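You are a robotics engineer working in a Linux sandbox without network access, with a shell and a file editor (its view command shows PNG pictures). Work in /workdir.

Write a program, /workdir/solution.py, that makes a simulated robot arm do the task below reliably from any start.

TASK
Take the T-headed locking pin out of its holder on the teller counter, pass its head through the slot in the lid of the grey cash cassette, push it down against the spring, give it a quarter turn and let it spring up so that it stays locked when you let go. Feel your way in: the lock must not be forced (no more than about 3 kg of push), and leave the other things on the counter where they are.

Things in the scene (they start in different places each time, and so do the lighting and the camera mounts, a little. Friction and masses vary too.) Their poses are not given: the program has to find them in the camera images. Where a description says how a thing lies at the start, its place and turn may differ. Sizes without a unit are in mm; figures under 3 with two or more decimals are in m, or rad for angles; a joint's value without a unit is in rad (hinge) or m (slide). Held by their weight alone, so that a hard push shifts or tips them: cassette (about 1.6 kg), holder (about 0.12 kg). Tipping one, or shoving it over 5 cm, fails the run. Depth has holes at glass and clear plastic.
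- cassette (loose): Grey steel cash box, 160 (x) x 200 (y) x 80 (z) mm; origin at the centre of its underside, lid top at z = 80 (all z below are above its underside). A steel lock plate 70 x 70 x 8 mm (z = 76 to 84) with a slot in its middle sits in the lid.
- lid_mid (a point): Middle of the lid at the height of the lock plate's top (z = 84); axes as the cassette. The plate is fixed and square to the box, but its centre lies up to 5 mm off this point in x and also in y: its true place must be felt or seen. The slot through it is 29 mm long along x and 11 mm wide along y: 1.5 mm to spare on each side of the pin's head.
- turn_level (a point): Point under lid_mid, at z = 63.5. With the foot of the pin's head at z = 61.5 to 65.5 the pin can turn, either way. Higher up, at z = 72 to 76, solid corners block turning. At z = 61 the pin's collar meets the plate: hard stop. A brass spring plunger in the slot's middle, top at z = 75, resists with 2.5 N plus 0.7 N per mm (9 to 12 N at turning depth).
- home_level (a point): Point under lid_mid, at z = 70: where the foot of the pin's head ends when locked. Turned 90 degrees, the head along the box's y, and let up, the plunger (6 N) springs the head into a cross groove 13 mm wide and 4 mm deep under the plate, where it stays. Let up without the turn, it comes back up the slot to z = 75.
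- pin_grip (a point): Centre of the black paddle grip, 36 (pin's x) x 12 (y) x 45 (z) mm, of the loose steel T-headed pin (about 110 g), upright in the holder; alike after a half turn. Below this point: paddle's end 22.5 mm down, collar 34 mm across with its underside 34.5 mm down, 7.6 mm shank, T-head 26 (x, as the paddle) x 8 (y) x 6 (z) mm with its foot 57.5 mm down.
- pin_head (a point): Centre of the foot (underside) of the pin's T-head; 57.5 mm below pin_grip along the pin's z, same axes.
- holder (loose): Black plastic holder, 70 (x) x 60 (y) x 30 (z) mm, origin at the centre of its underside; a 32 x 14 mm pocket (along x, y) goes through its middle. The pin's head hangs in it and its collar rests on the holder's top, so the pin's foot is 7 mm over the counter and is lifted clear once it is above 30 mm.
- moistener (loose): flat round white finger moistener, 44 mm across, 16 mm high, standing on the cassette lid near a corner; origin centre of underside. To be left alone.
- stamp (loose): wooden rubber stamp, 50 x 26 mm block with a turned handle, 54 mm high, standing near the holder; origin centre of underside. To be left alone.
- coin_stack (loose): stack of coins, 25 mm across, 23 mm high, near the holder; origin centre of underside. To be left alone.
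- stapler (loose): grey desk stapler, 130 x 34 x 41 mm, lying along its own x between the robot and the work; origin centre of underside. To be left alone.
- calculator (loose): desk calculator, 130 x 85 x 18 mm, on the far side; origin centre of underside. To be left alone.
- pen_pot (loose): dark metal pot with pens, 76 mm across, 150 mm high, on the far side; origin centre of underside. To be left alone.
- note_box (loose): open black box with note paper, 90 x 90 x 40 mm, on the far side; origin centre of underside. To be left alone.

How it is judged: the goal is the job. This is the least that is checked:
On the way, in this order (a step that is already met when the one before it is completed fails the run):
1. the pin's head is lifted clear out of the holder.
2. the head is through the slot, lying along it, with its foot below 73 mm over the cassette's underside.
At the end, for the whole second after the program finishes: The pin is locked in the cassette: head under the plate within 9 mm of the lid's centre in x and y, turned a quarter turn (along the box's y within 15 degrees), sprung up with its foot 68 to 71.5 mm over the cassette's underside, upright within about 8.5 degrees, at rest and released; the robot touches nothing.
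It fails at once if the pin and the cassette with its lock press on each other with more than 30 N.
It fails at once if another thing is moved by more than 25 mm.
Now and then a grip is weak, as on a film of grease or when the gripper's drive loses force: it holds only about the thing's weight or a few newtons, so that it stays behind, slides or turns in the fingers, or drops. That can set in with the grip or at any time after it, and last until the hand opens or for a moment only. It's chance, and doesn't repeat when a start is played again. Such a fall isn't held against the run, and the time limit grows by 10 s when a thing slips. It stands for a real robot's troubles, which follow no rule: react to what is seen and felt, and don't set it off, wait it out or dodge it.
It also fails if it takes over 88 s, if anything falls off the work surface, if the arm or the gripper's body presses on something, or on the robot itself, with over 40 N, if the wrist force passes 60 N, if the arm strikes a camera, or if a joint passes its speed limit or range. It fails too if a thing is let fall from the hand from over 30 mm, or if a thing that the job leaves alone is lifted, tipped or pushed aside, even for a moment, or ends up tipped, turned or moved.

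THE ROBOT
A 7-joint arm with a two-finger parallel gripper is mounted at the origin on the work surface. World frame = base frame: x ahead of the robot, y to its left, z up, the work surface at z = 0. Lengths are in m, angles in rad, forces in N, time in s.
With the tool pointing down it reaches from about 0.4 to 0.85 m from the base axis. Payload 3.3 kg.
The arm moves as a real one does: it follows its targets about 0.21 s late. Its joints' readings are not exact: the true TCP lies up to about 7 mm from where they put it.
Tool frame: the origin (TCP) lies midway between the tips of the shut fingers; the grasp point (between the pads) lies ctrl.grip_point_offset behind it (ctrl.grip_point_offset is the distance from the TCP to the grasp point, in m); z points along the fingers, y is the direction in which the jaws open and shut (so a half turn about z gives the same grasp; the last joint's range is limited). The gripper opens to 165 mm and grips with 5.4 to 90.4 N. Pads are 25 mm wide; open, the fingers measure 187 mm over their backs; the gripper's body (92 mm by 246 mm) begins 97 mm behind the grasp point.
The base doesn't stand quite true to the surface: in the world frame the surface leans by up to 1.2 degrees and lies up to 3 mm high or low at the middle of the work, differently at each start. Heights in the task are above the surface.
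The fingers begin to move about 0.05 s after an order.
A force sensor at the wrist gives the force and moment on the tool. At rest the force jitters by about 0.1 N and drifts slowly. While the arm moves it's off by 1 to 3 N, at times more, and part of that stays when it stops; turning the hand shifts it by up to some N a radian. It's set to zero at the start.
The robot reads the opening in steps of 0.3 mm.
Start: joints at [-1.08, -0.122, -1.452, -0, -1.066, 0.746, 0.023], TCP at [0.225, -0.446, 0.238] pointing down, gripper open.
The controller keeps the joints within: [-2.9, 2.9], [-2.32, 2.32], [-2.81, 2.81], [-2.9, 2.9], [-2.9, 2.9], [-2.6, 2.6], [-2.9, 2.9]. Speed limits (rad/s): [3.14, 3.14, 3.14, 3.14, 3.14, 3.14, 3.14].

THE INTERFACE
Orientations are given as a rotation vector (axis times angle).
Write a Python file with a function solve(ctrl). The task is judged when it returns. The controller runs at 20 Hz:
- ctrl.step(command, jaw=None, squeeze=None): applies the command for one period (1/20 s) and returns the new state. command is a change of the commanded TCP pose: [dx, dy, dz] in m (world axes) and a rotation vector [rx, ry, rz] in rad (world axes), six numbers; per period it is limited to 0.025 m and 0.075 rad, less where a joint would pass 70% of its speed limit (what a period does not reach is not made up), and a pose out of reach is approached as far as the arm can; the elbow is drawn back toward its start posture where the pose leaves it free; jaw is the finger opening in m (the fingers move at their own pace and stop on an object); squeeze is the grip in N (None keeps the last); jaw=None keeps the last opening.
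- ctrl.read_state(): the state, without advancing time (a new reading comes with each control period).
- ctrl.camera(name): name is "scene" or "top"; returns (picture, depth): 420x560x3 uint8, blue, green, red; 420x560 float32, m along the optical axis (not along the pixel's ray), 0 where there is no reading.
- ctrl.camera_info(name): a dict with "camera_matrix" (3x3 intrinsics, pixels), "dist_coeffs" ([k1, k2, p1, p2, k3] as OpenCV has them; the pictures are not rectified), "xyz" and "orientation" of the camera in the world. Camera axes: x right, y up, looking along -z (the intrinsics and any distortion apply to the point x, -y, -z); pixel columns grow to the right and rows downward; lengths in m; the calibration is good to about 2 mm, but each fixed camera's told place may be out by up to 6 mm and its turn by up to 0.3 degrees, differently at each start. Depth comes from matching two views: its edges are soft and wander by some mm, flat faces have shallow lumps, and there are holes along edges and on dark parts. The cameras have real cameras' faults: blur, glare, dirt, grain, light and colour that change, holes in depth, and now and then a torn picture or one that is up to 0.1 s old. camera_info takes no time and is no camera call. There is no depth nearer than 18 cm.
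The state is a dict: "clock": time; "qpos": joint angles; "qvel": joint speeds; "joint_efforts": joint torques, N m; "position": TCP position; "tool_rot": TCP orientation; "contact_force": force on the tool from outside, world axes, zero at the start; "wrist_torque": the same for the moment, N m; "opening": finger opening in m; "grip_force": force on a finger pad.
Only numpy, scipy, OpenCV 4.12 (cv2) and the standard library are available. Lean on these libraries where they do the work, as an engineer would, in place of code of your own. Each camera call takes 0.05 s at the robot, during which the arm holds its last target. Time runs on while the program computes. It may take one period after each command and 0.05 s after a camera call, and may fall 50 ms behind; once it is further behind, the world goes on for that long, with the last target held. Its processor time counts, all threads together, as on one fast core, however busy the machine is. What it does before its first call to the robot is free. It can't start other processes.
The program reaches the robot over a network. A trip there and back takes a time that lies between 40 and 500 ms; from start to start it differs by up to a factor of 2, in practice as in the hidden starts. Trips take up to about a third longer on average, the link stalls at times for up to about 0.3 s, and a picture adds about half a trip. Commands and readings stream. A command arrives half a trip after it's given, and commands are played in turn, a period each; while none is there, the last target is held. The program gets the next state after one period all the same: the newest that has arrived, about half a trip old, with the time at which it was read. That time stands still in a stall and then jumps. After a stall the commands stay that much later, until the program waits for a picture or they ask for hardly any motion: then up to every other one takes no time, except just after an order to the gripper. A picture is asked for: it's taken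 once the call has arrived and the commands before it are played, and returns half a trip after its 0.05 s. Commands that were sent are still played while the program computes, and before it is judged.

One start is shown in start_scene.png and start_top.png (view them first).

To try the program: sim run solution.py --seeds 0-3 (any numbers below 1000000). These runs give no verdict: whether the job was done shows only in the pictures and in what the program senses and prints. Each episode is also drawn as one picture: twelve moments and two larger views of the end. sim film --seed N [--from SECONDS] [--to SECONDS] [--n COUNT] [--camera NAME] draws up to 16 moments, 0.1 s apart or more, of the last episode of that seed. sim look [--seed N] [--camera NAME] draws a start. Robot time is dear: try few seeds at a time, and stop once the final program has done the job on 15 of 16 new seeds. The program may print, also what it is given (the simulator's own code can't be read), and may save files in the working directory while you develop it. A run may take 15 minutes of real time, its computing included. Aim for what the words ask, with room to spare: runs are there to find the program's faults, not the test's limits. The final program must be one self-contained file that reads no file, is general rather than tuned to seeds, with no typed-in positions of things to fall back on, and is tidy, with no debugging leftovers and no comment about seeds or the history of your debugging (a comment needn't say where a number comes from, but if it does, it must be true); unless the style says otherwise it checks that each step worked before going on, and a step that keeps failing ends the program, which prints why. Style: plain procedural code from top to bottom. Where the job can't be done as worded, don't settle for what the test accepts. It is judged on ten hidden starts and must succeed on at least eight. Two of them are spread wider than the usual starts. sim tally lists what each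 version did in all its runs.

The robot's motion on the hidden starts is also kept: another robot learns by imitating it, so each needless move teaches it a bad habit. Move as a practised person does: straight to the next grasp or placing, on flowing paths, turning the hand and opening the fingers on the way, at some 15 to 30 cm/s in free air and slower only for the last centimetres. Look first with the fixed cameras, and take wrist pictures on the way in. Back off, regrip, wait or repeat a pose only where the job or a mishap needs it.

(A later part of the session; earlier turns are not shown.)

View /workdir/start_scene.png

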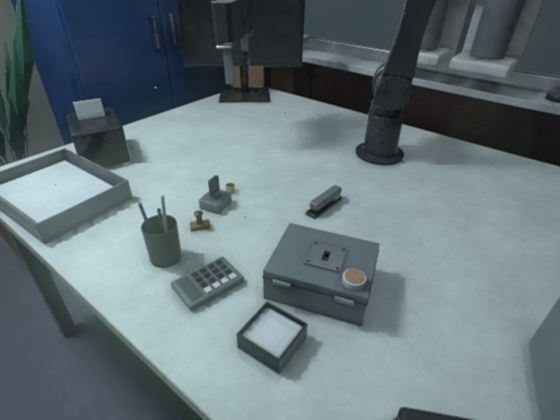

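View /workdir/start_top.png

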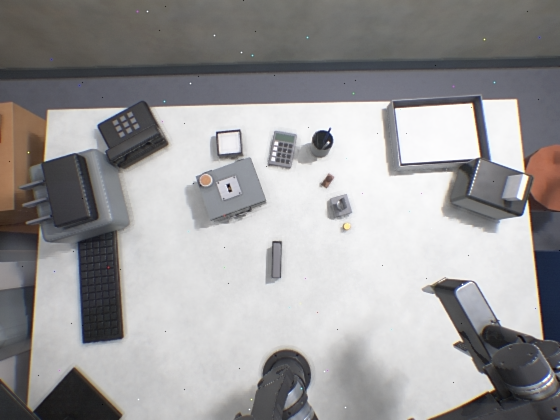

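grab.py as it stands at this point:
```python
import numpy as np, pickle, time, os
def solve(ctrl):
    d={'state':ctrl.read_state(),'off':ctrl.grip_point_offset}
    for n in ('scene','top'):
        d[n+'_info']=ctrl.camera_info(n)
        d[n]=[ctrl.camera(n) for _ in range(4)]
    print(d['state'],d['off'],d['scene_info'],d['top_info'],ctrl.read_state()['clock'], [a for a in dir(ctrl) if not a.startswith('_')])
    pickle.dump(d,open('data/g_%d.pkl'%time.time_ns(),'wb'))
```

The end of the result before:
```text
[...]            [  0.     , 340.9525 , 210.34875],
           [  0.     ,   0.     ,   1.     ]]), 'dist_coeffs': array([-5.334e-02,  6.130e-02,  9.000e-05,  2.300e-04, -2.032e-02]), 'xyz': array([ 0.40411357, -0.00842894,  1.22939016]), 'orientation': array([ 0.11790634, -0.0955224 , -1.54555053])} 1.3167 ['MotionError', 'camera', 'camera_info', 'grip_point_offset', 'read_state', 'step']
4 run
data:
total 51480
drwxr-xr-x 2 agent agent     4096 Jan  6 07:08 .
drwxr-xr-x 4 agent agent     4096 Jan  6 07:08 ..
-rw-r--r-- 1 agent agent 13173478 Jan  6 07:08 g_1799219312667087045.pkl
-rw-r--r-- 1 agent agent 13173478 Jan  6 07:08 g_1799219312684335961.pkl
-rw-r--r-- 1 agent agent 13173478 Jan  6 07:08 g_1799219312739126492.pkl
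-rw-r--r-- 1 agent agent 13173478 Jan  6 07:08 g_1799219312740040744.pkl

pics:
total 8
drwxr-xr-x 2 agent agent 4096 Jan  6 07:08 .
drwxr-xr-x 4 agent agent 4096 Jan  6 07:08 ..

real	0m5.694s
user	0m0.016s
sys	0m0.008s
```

```bash
cd /workdir; cat > lib.py <<'E'
import numpy as np, cv2, pickle, glob
from scipy.spatial.transform import Rotation as Rot
def load(): return [pickle.load(open(f,'rb')) for f in sorted(glob.glob('data/g_*.pkl'))]
def cloud(info,depth):
    h,w=depth.shape
    uv=np.stack(np.meshgrid(np.arange(w),np.arange(h)),-1).astype(np.float32).reshape(-1,1,2)
    n=cv2.undistortPoints(uv,info['camera_matrix'],info['dist_coeffs']).reshape(h,w,2)
    r=np.dstack([n[...,0],-n[...,1],-np.ones((h,w))])@Rot.from_rotvec(info['orientation']).as_matrix().T
    return info['xyz']+r*depth[...,None]
def proj(info,P):
    c=(P.reshape(-1,3)-info['xyz'])@Rot.from_rotvec(info['orientation']).as_matrix()*[1,-1,-1]
    return cv2.projectPoints(c,np.zeros(3),np.zeros(3),info['camera_matrix'],info['dist_coeffs'])[0].reshape(P.shape[:-1]+(2,))
E
cat > v1.py <<'E'
from lib import *
D=load()
for k,d in enumerate(D):
    rows=[]
    for n,(x0,y0) in (('top',(160,110)),('scene',(140,150))):
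        im=np.mean([f[0] for f in d[n]],0).astype(np.uint8)
        dep=d[n][0][1]; P=cloud(d[n+'_info'],dep)
        z=cv2.applyColorMap(np.clip((P[...,2]+.015)/.125*255,0,255).astype(np.uint8),cv2.COLORMAP_TURBO); z[dep==0]=0
        rows.append(np.hstack([cv2.resize(a[y0:y0+190,x0:x0+250],None,fx=4,fy=4,interpolation=i) for a,i in((im,cv2.INTER_CUBIC),(z,0))]))
    cv2.imwrite(f'pics/v{k}.png',np.vstack(rows))
E
python3 v1.py
```

View /workdir/pics/v0.png

View /workdir/pics/v2.png

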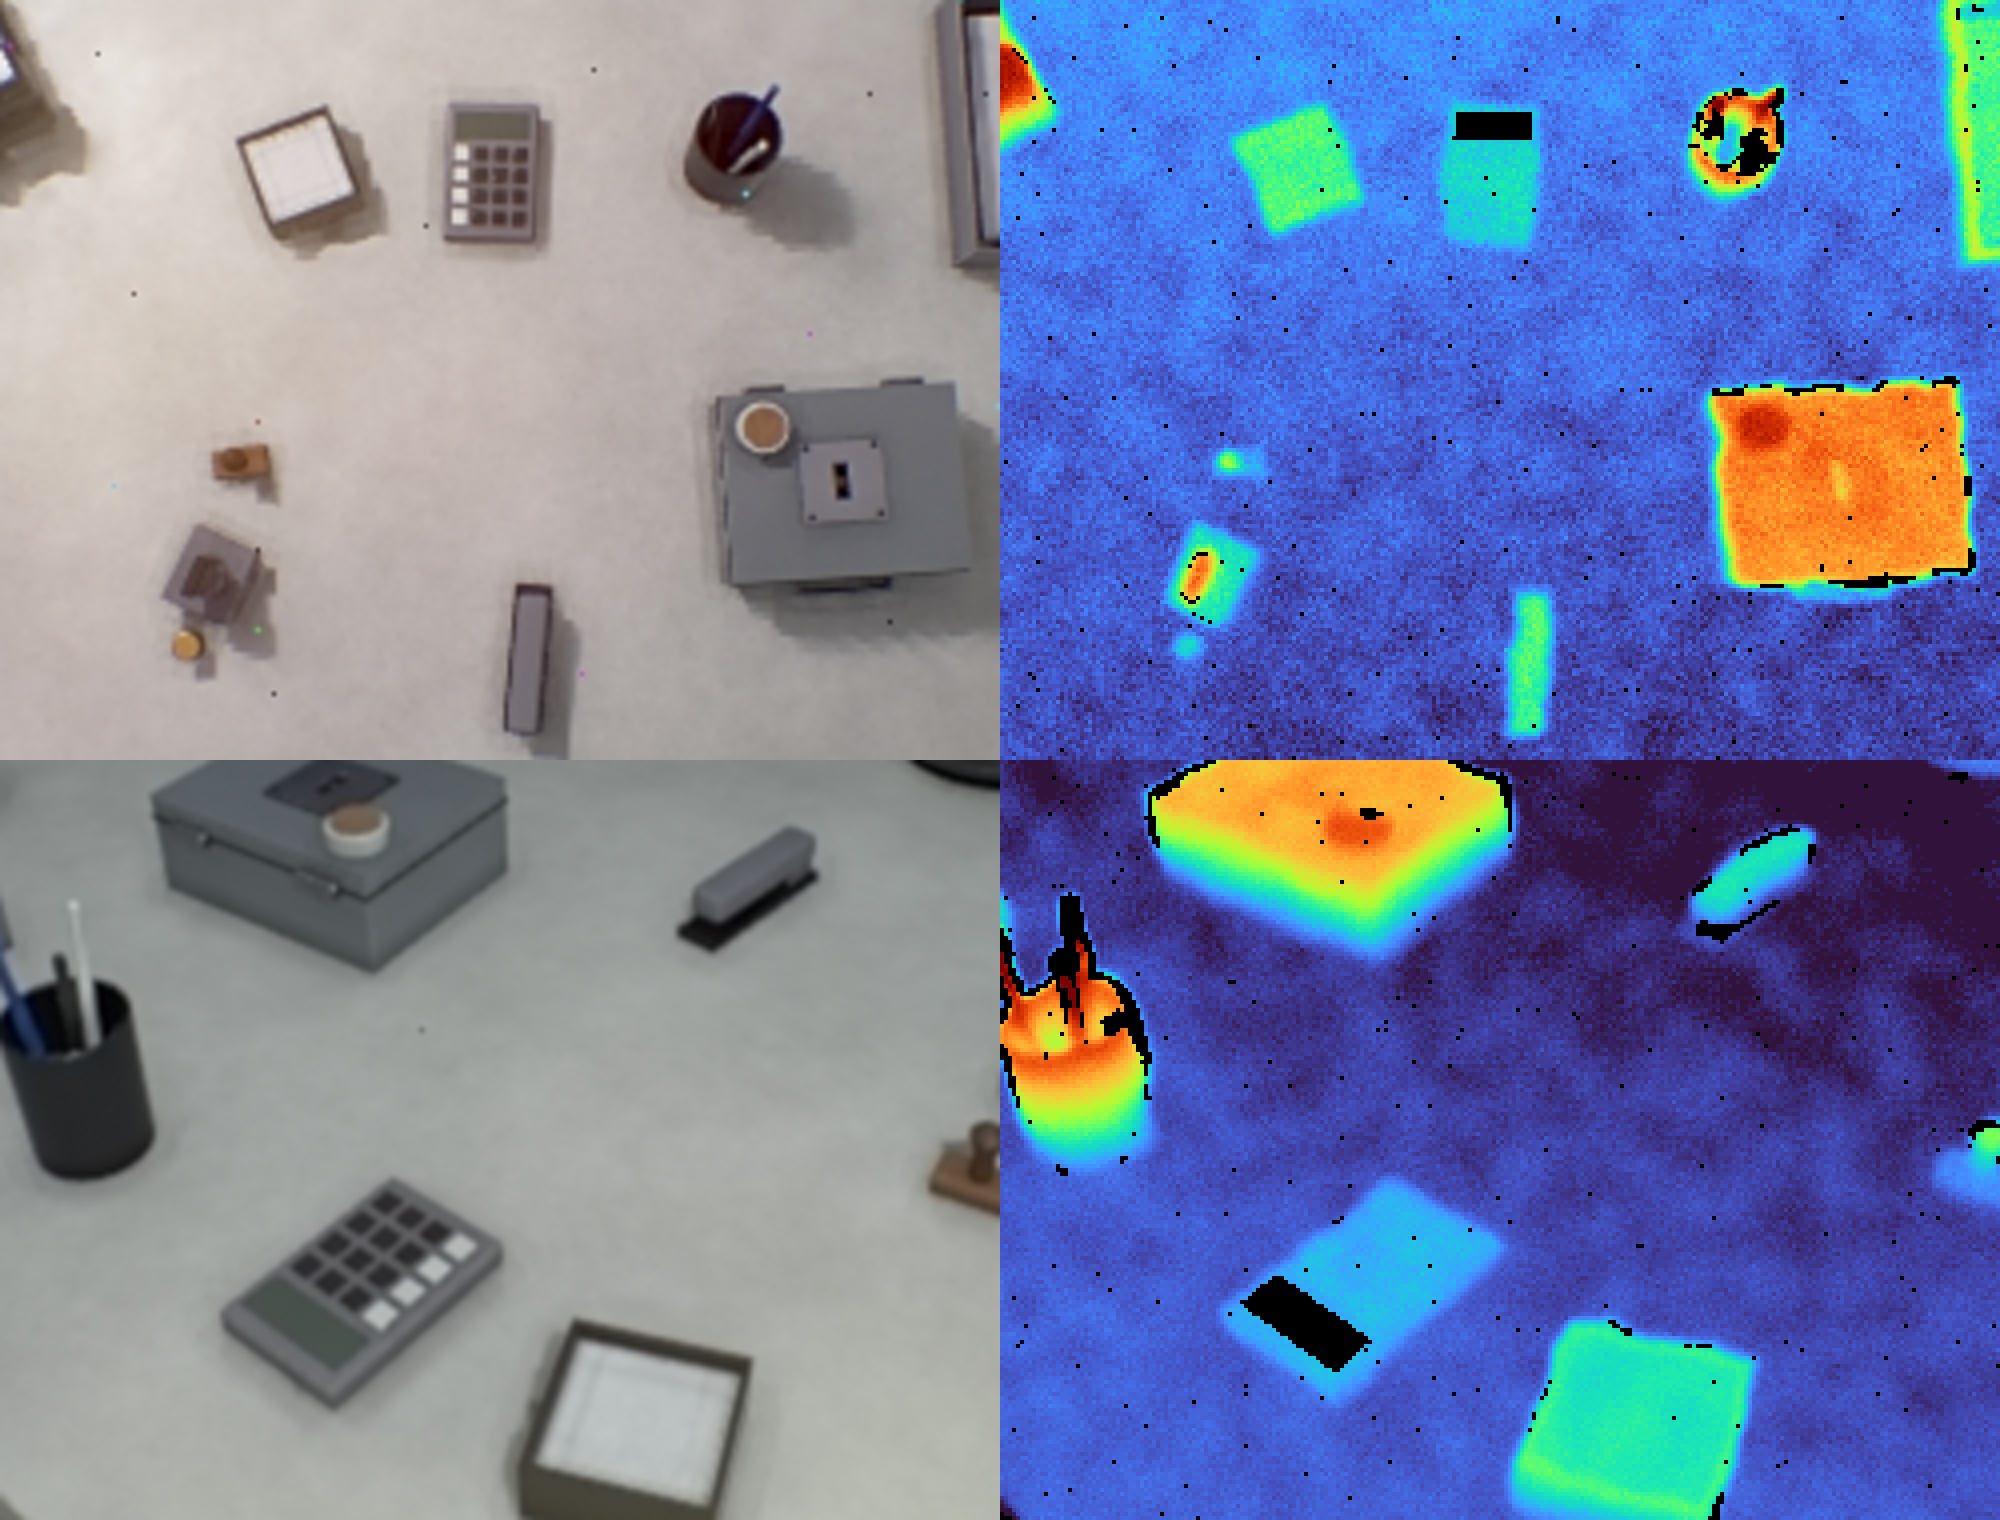

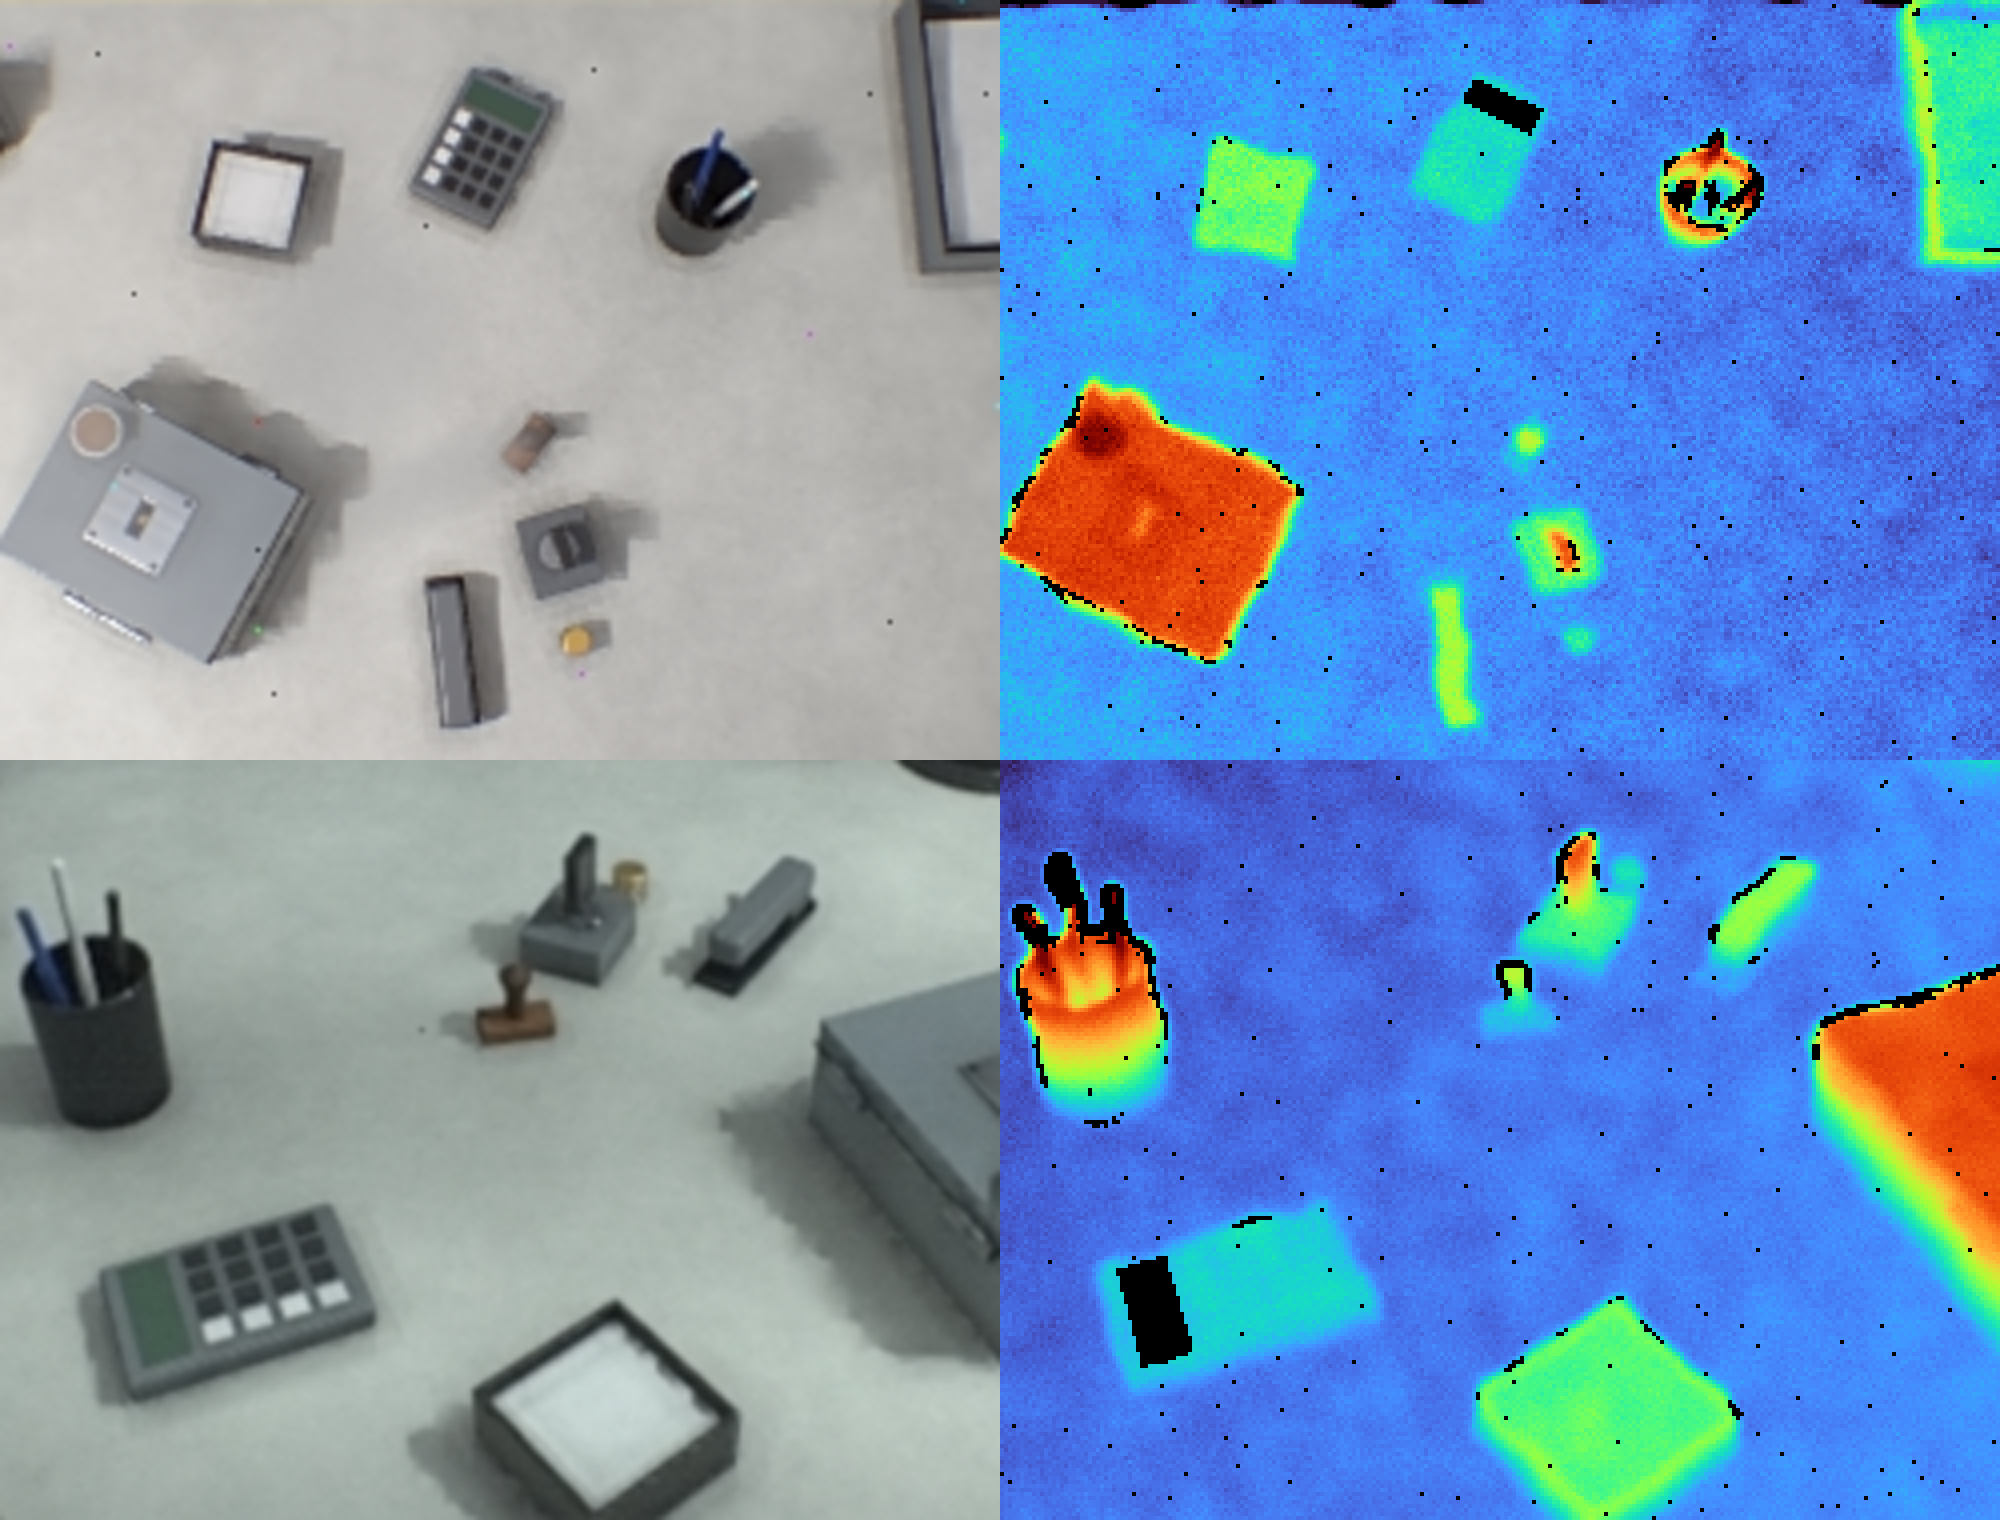

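```bash
cd /workdir; sed -i '/print(d/d' grab.py; sim run grab.py --seeds 4-15 | grep ran; cat > v2.py <<'E'
from lib import *
D=load()
ims=[d['top'][0][0][70:340,110:450] for d in D]
cv2.imwrite('pics/all_top.png',cv2.resize(np.vstack([np.hstack(ims[i:i+4]) for i in range(0,16,4)]),None,fx=1.4,fy=1.4))
ims=[d['scene'][0][0][90:400,60:500] for d in D]
cv2.imwrite('pics/all_scene.png',np.vstack([np.hstack(ims[i:i+4]) for i in range(0,16,4)]))
for d in D[:4]:
  for n in ('top','scene'):
    a=[f[1] for f in d[n]]; m=(a[0]>0)&(a[1]>0)
    print(n,np.median(abs(a[0]-a[1])[m]), np.abs(d[n][0][0].astype(float)-d[n][1][0]).mean(), [f[0].mean().round(1) for f in d[n]])
E
python3 v2.py
```

View /workdir/pics/all_top.png

View /workdir/pics/all_scene.png

```text
seed 4: ran (2.4 s)
seed 5: ran (2.36 s)
seed 6: ran (2.3 s)
seed 7: ran (2.48 s)
seed 8: ran (2.28 s)
seed 9: ran (2.68 s)
seed 10: ran (2.43 s)
seed 11: ran (2.2 s)
seed 12: ran (2.22 s)
seed 13: ran (2.23 s)
seed 14: ran (2.29 s)
seed 15: ran (2.22 s)
top 0.0030640364 51.26556689342404 [np.float64(91.0), np.float64(142.3), np.float64(102.0), np.float64(121.8)]
scene 0.0024365187 3.0010416666666666 [np.float64(111.3), np.float64(111.1), np.float64(112.6), np.float64(111.2)]
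top 0.0031692982 3.7758687641723356 [np.float64(104.0), np.float64(105.3), np.float64(101.2), np.float64(100.5)]
scene 0.0024747849 2.645235260770975 [np.float64(107.7), np.float64(107.3), np.float64(107.2), np.float64(107.7)]
top 0.00305295 32.01773242630385 [np.float64(146.3), np.float64(114.3), np.float64(119.4), np.float64(119.4)]
scene 0.0024662614 4.340837585034014 [np.float64(115.6), np.float64(115.1), np.float64(115.6), np.float64(117.4)]
top 0.0030267239 0.34971655328798185 [np.float64(144.4), np.float64(144.4), np.float64(120.4), np.float64(140.5)]
scene 0.0023024082 3.352436224489796 [np.float64(102.3), np.float64(102.6), np.float64(102.9), np.float64(102.3)]
```

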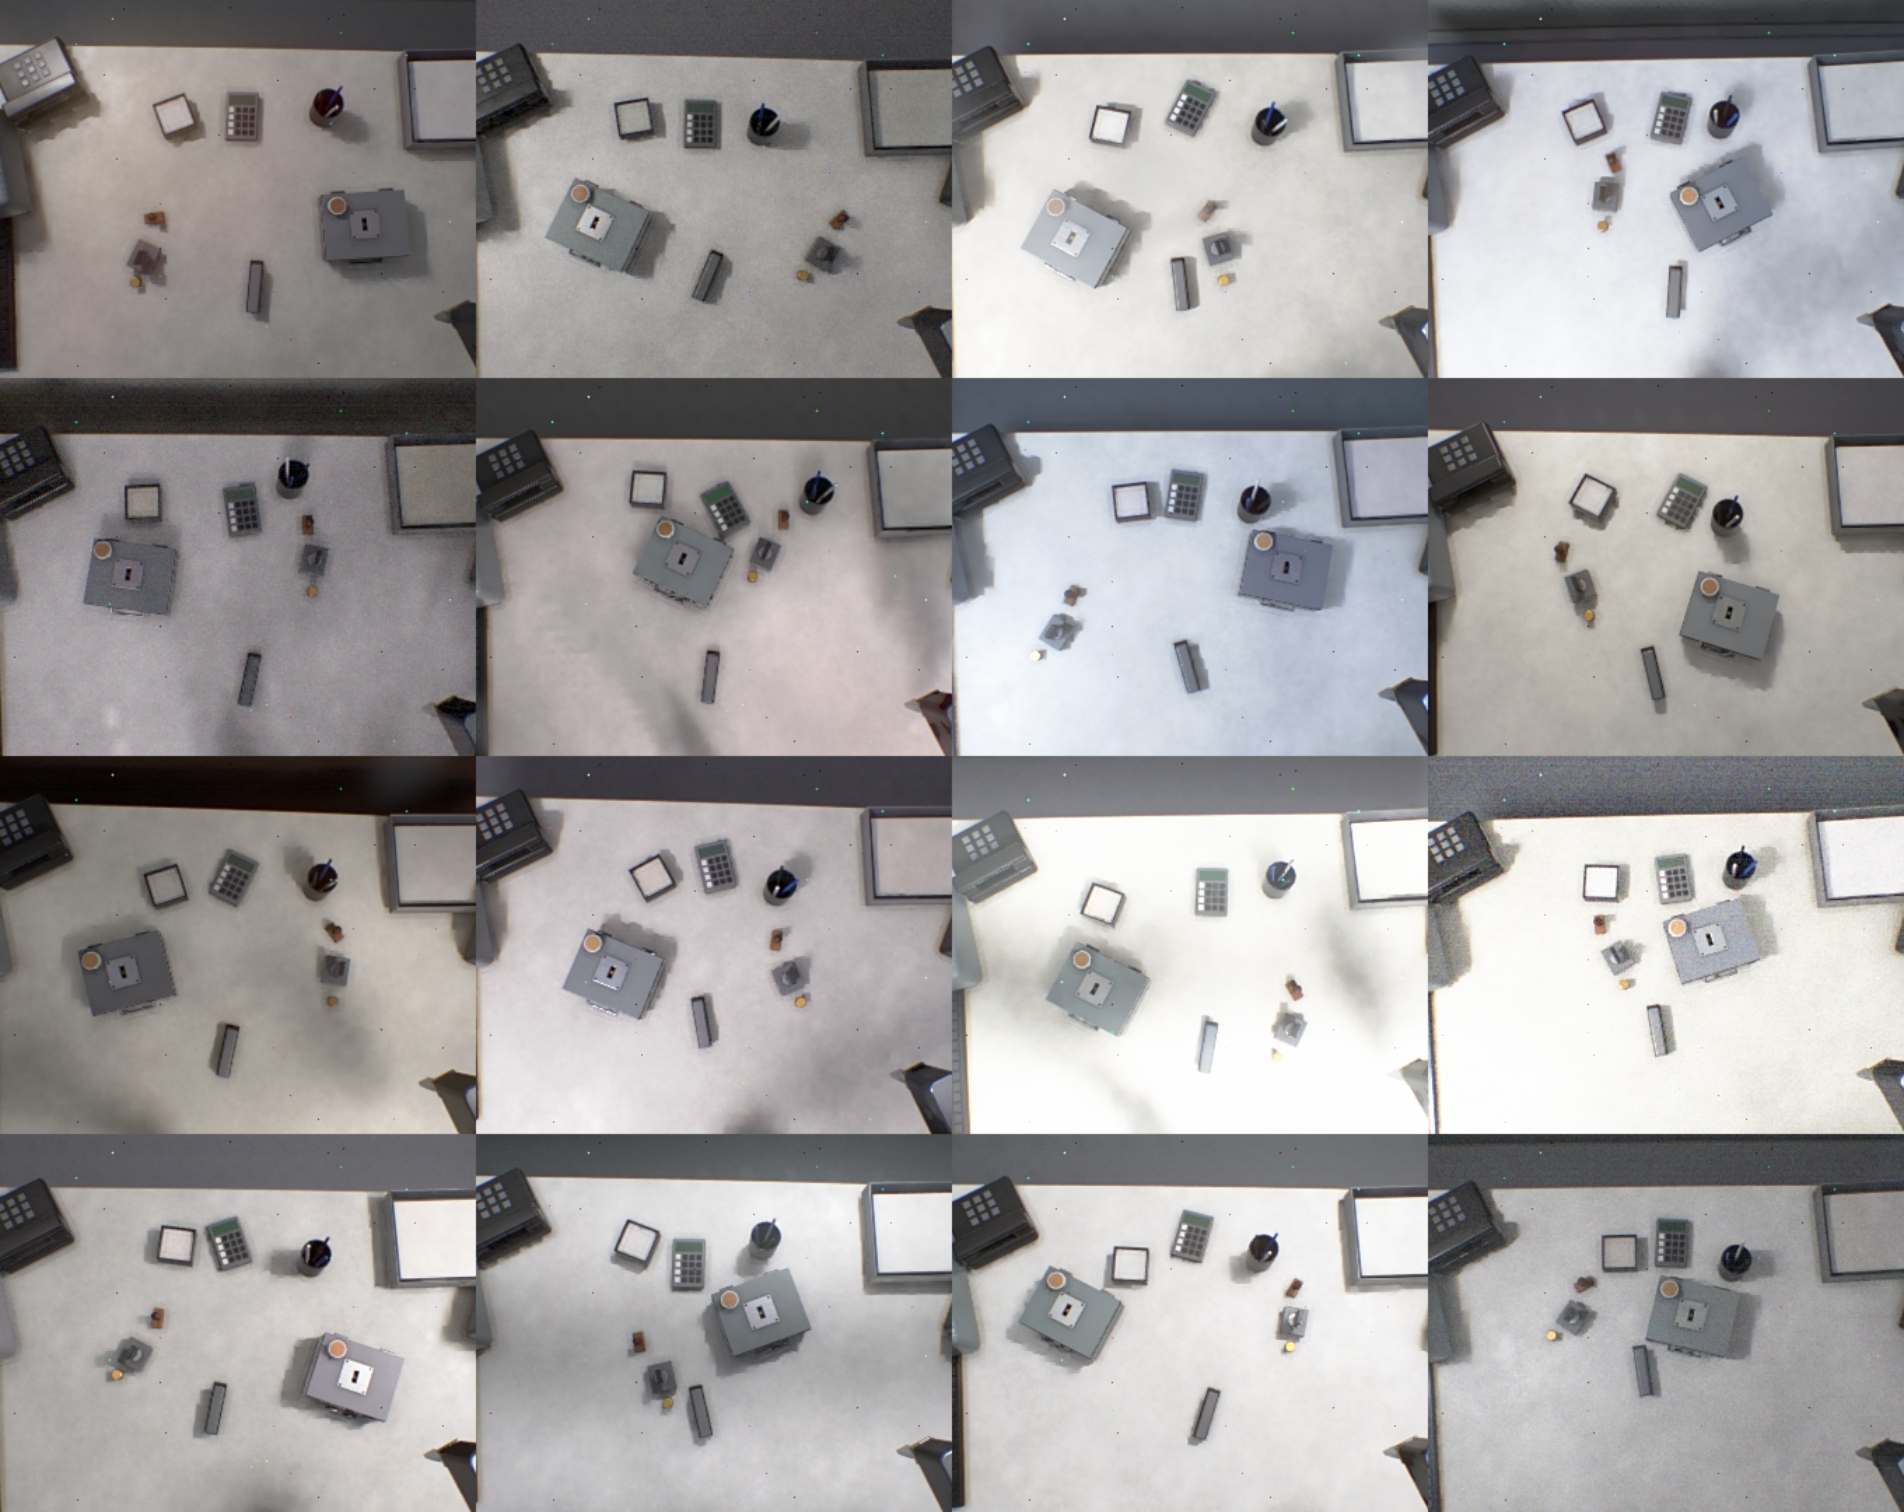

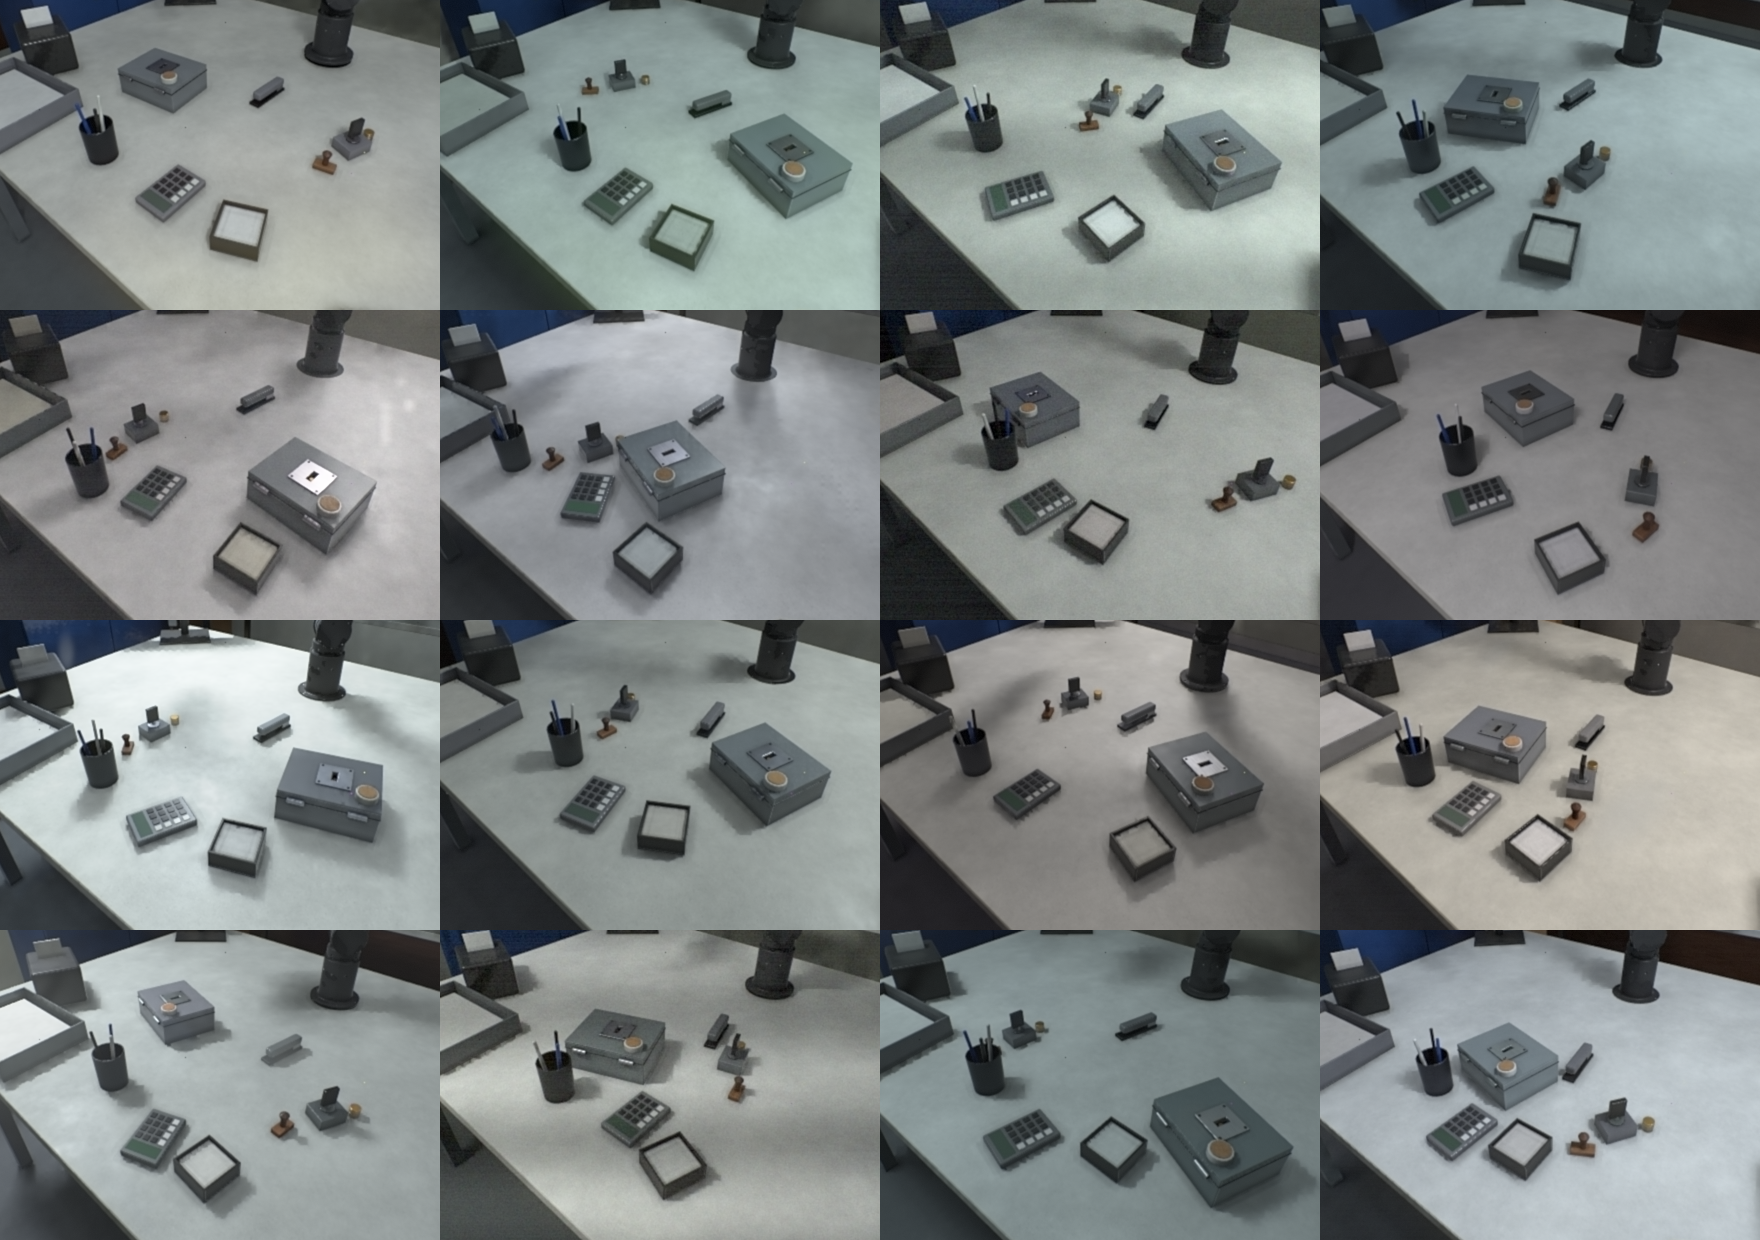

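```bash
cd /workdir; cat > per.py <<'E'
import cv2
import numpy as np
from scipy import ndimage
from scipy.optimize import least_squares
from scipy.spatial.transform import Rotation as Rot
from scipy.special import expit
cv2.setNumThreads(1)
UP=np.array([0,0,1.])
def yaw_matrix(a):
    c,s=np.cos(a),np.sin(a)
    return np.array([[c,-s,0],[s,c,0],[0,0,1]])
def half_turn(a): return (a+np.pi/2)%np.pi-np.pi/2
def make_camera(info):
    K,dist=info['camera_matrix'],info['dist_coeffs']
    uv=np.dstack(np.meshgrid(np.arange(560.),np.arange(420.)))
    n=cv2.undistortPoints(uv.reshape(-1,1,2),K,dist).reshape(420,560,2)
    R=Rot.from_rotvec(info['orientation']).as_matrix()*[1,-1,-1]
    return dict(K=K,dist=dist,R=R,xyz=np.array(info['xyz']),rays=np.dstack([n,np.ones((420,560))])@R.T)
def project(cam,P):
    return cv2.projectPoints((P-cam['xyz'])@cam['R'],np.zeros(3),np.zeros(3),cam['K'],cam['dist'])[0][:,0]
def merge(cam,frames):
    pics=np.array([f[0] for f in frames],np.float32)
    pics*=(pics.mean()/pics[:,::4,::4].mean((1,2,3)))[:,None,None,None]
    d=np.array([f[1] for f in frames]); n=(d>0).sum(0)
    depth=np.where(n>0,d.sum(0)/np.maximum(n,1),np.nan)
    return np.median(pics,0), cam['xyz']+cam['rays']*depth[...,None]
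def fit_counter(P):
    p=P[::3,::3].reshape(-1,3); r=np.hypot(p[:,0],p[:,1])
    p=p[(p[:,0]>.3)&(r<.85)&(abs(p[:,1])<.45)&(abs(p[:,2])<.03)]
    A=np.c_[p[:,:2],np.ones(len(p))]; keep=np.ones(len(p),bool)
    for band in (.012,.007,.005,.005):
        c=np.linalg.lstsq(A[keep],p[keep,2],rcond=None)[0]; keep=abs(A@c-p[:,2])<band
    return c
def coarse(P,plane):
    h=P[...,2]-P[...,:2]@plane[:2]-plane[2]
    r=np.hypot(P[...,0],P[...,1])
    ok=(P[...,0]>.25)&(r>.3)&(r<.95)&(abs(P[...,1])<.55)
    lab,n=ndimage.label(ndimage.binary_closing(ok&(h>.058)))
    box=pin=None; bb=.06; pb=.5
    for i,sl in enumerate(ndimage.find_objects(lab),1):
        m=(lab[sl]==i)&np.isfinite(h[sl]); p=P[sl][m]; z=h[sl][m]
        if len(p)<6: continue
        if len(p)>800:
            lid=p[abs(z-.083)<.012]
            if len(lid)<600: continue
            c,(a,b),ang=cv2.minAreaRect(lid[:,:2].astype(np.float32))
            e=abs(min(a,b)-.16)+abs(max(a,b)-.2)
            if e<bb: bb=e; box=np.array([*c,half_turn(np.radians(ang)+(np.pi/2 if a>b else 0))])
        elif len(p)<160 and z.max()<.11:
            c=p[:,:2].mean(0); d=np.hypot(P[...,0]-c[0],P[...,1]-c[1])
            ring=h[(d>.018)&(d<.029)]
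            s=np.mean(abs(ring-.03)<.01)
            if s>pb:
                pb=s; v=np.linalg.svd(p[:,:2]-c,full_matrices=False)[2][0]
                pin=np.array([*c,half_turn(np.arctan2(v[1],v[0]))])
    return box,pin,bb,pb
def rect(sx,sy,z,x=0,y=0):
    return np.array([[x-sx/2,y-sy/2,z],[x+sx/2,y-sy/2,z],[x+sx/2,y+sy/2,z],[x-sx/2,y+sy/2,z]])/1000
def disc(d,z,x=0,y=0,n=10):
    a=np.arange(n)*2*np.pi/n
    return np.c_[x+d/2*np.cos(a),y+d/2*np.sin(a),np.full(n,z)]/1000
def block(sx,sy,z0,z1):
    lo,hi=rect(sx,sy,z0),rect(sx,sy,z1)
    return [np.array([lo[i-1],lo[i],hi[i],hi[i-1]]) for i in range(4)]+[hi]
HOLDER=block(70,60,0,30)+[disc(34,34)]+block(36,12,42,87)
PLATE=block(70,70,80,84)+[rect(29,11,84)]
E
cat > v3.py <<'E'
from lib import load
from per import *
import time
D=load(); tiles=[]
for d in D:
    t=time.time(); out=[]
    row=[]
    for n in ('top','scene'):
        cam=make_camera(d[n+'_info']); pic,P=merge(cam,d[n][:3]); pl=fit_counter(P)
        if n=='top': box,pin,bb,pb=coarse(P,pl); print(box.round(3),pin.round(3),round(bb,3),round(pb,2),end=' ')
        print((np.r_[pl[:2],pl@[.6,0,1]]*1000).round(1),end=' ')
        for o,z,w in ((box,.084,20 if n=='top' else 30),(pin,.04,20 if n=='top' else 30)):
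            u,v=project(cam,np.array([[o[0],o[1],z+pl@[o[0],o[1],1]]]))[0].astype(int)
            c=pic[v-w:v+w,u-w:u+w]; c=(c-c.min())/(c.max()-c.min())*255
            row.append(cv2.resize(c,(240,240),interpolation=cv2.INTER_CUBIC))
    print(round(time.time()-t,2)); tiles.append(np.hstack(row))
cv2.imwrite('pics/crops.png',np.vstack([np.hstack(tiles[i:i+2]) for i in range(0,16,2)]))
E
python3 v3.py
```

View /workdir/pics/crops.png

```text
[ 0.501 -0.296  0.095] [ 0.411  0.251 -0.353] 0.006 0.78 [19.2  2.7  0.1] [22.1  3.7 -7.4] 0.15
[ 0.515  0.269 -0.397] [ 0.448 -0.287 -0.63 ] 0.005 0.91 [ 5.3 14.3  7. ] [ 2.1 18.3 -2.7] 0.12
[ 0.488  0.264 -0.478] [ 0.462 -0.08   0.409] 0.004 0.91 [-2.2 12.1  7.1] [-4.7 14.6  3.5] 0.12
[ 0.562 -0.132  0.448] [0.592 0.16  0.028] 0.005 0.83 [-19.4   3.1  -7.2] [-15.6  -0.2  -1.9] 0.11
[ 0.584  0.249 -0.09 ] [ 0.634 -0.201 -0.311] 0.002 0.89 [-13.1   1.    3.5] [-11.6   4.6   3.2] 0.12
[ 0.624  0.089 -0.424] [ 0.654 -0.118 -0.245] 0.003 0.89 [-11.6  -1.5  -1.9] [-14.7  -5.2   6.6] 0.11
[ 0.586 -0.245 -0.232] [ 0.443  0.324 -0.581] 0.003 0.73 [-1.  17.8 -1.4] [-3.8 14.1  3.9] 0.13
[ 0.489 -0.143 -0.27 ] [0.555 0.23  0.431] 0.004 0.87 [13.3 15.4 -1.4] [ 6.2 16.6  4.1] 0.11
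[0.526 0.25  0.254] [ 0.549 -0.273 -0.19 ] 0.003 0.86 [-7.8 -2.9  0.2] [-4.4 -5.5 -5. ] 0.11
[ 0.506  0.234 -0.325] [ 0.505 -0.203  0.359] 0.006 0.92 [-14.8  11.5  -0.9] [-10.9  10.2   2.7] 0.11
[ 0.494  0.239 -0.456] [ 0.388 -0.238 -0.525] 0.003 0.85 [ 4.8 -7.4 -4.1] [ 4.1 -7.3 -2.6] 0.11
[ 0.622 -0.114  0.273] [0.593 0.123 0.544] 0.006 0.8 [-12.4  -8.2  -5.5] [-10.8  -3.5  -4.9] 0.11
[ 0.472 -0.287 -0.317] [ 0.524  0.252 -0.519] 0.002 0.87 [14.7 -6.8  2.7] [ 15.7 -11.9   0.1] 0.11
[ 0.613 -0.119  0.358] [0.448 0.124 0.348] 0.003 0.88 [ 8.9 -8.6 -6.8] [10.  -3.6 -4.2] 0.1
[ 0.613  0.314 -0.428] [ 0.606 -0.25  -0.262] 0.001 0.85 [ 0.9 17.7 -1. ] [ 5.  19.2 -7.2] 0.1
[ 0.623 -0.061 -0.255] [ 0.63   0.24  -0.455] 0.005 0.81 [-4.5  7.8  3. ] [-9.8  5.1 -2.3] 0.12
[ WARN:0@2.401] global loadsave.cpp:1063 imwrite_ Unsupported depth image for selected encoder is fallbacked to CV_8U.
```

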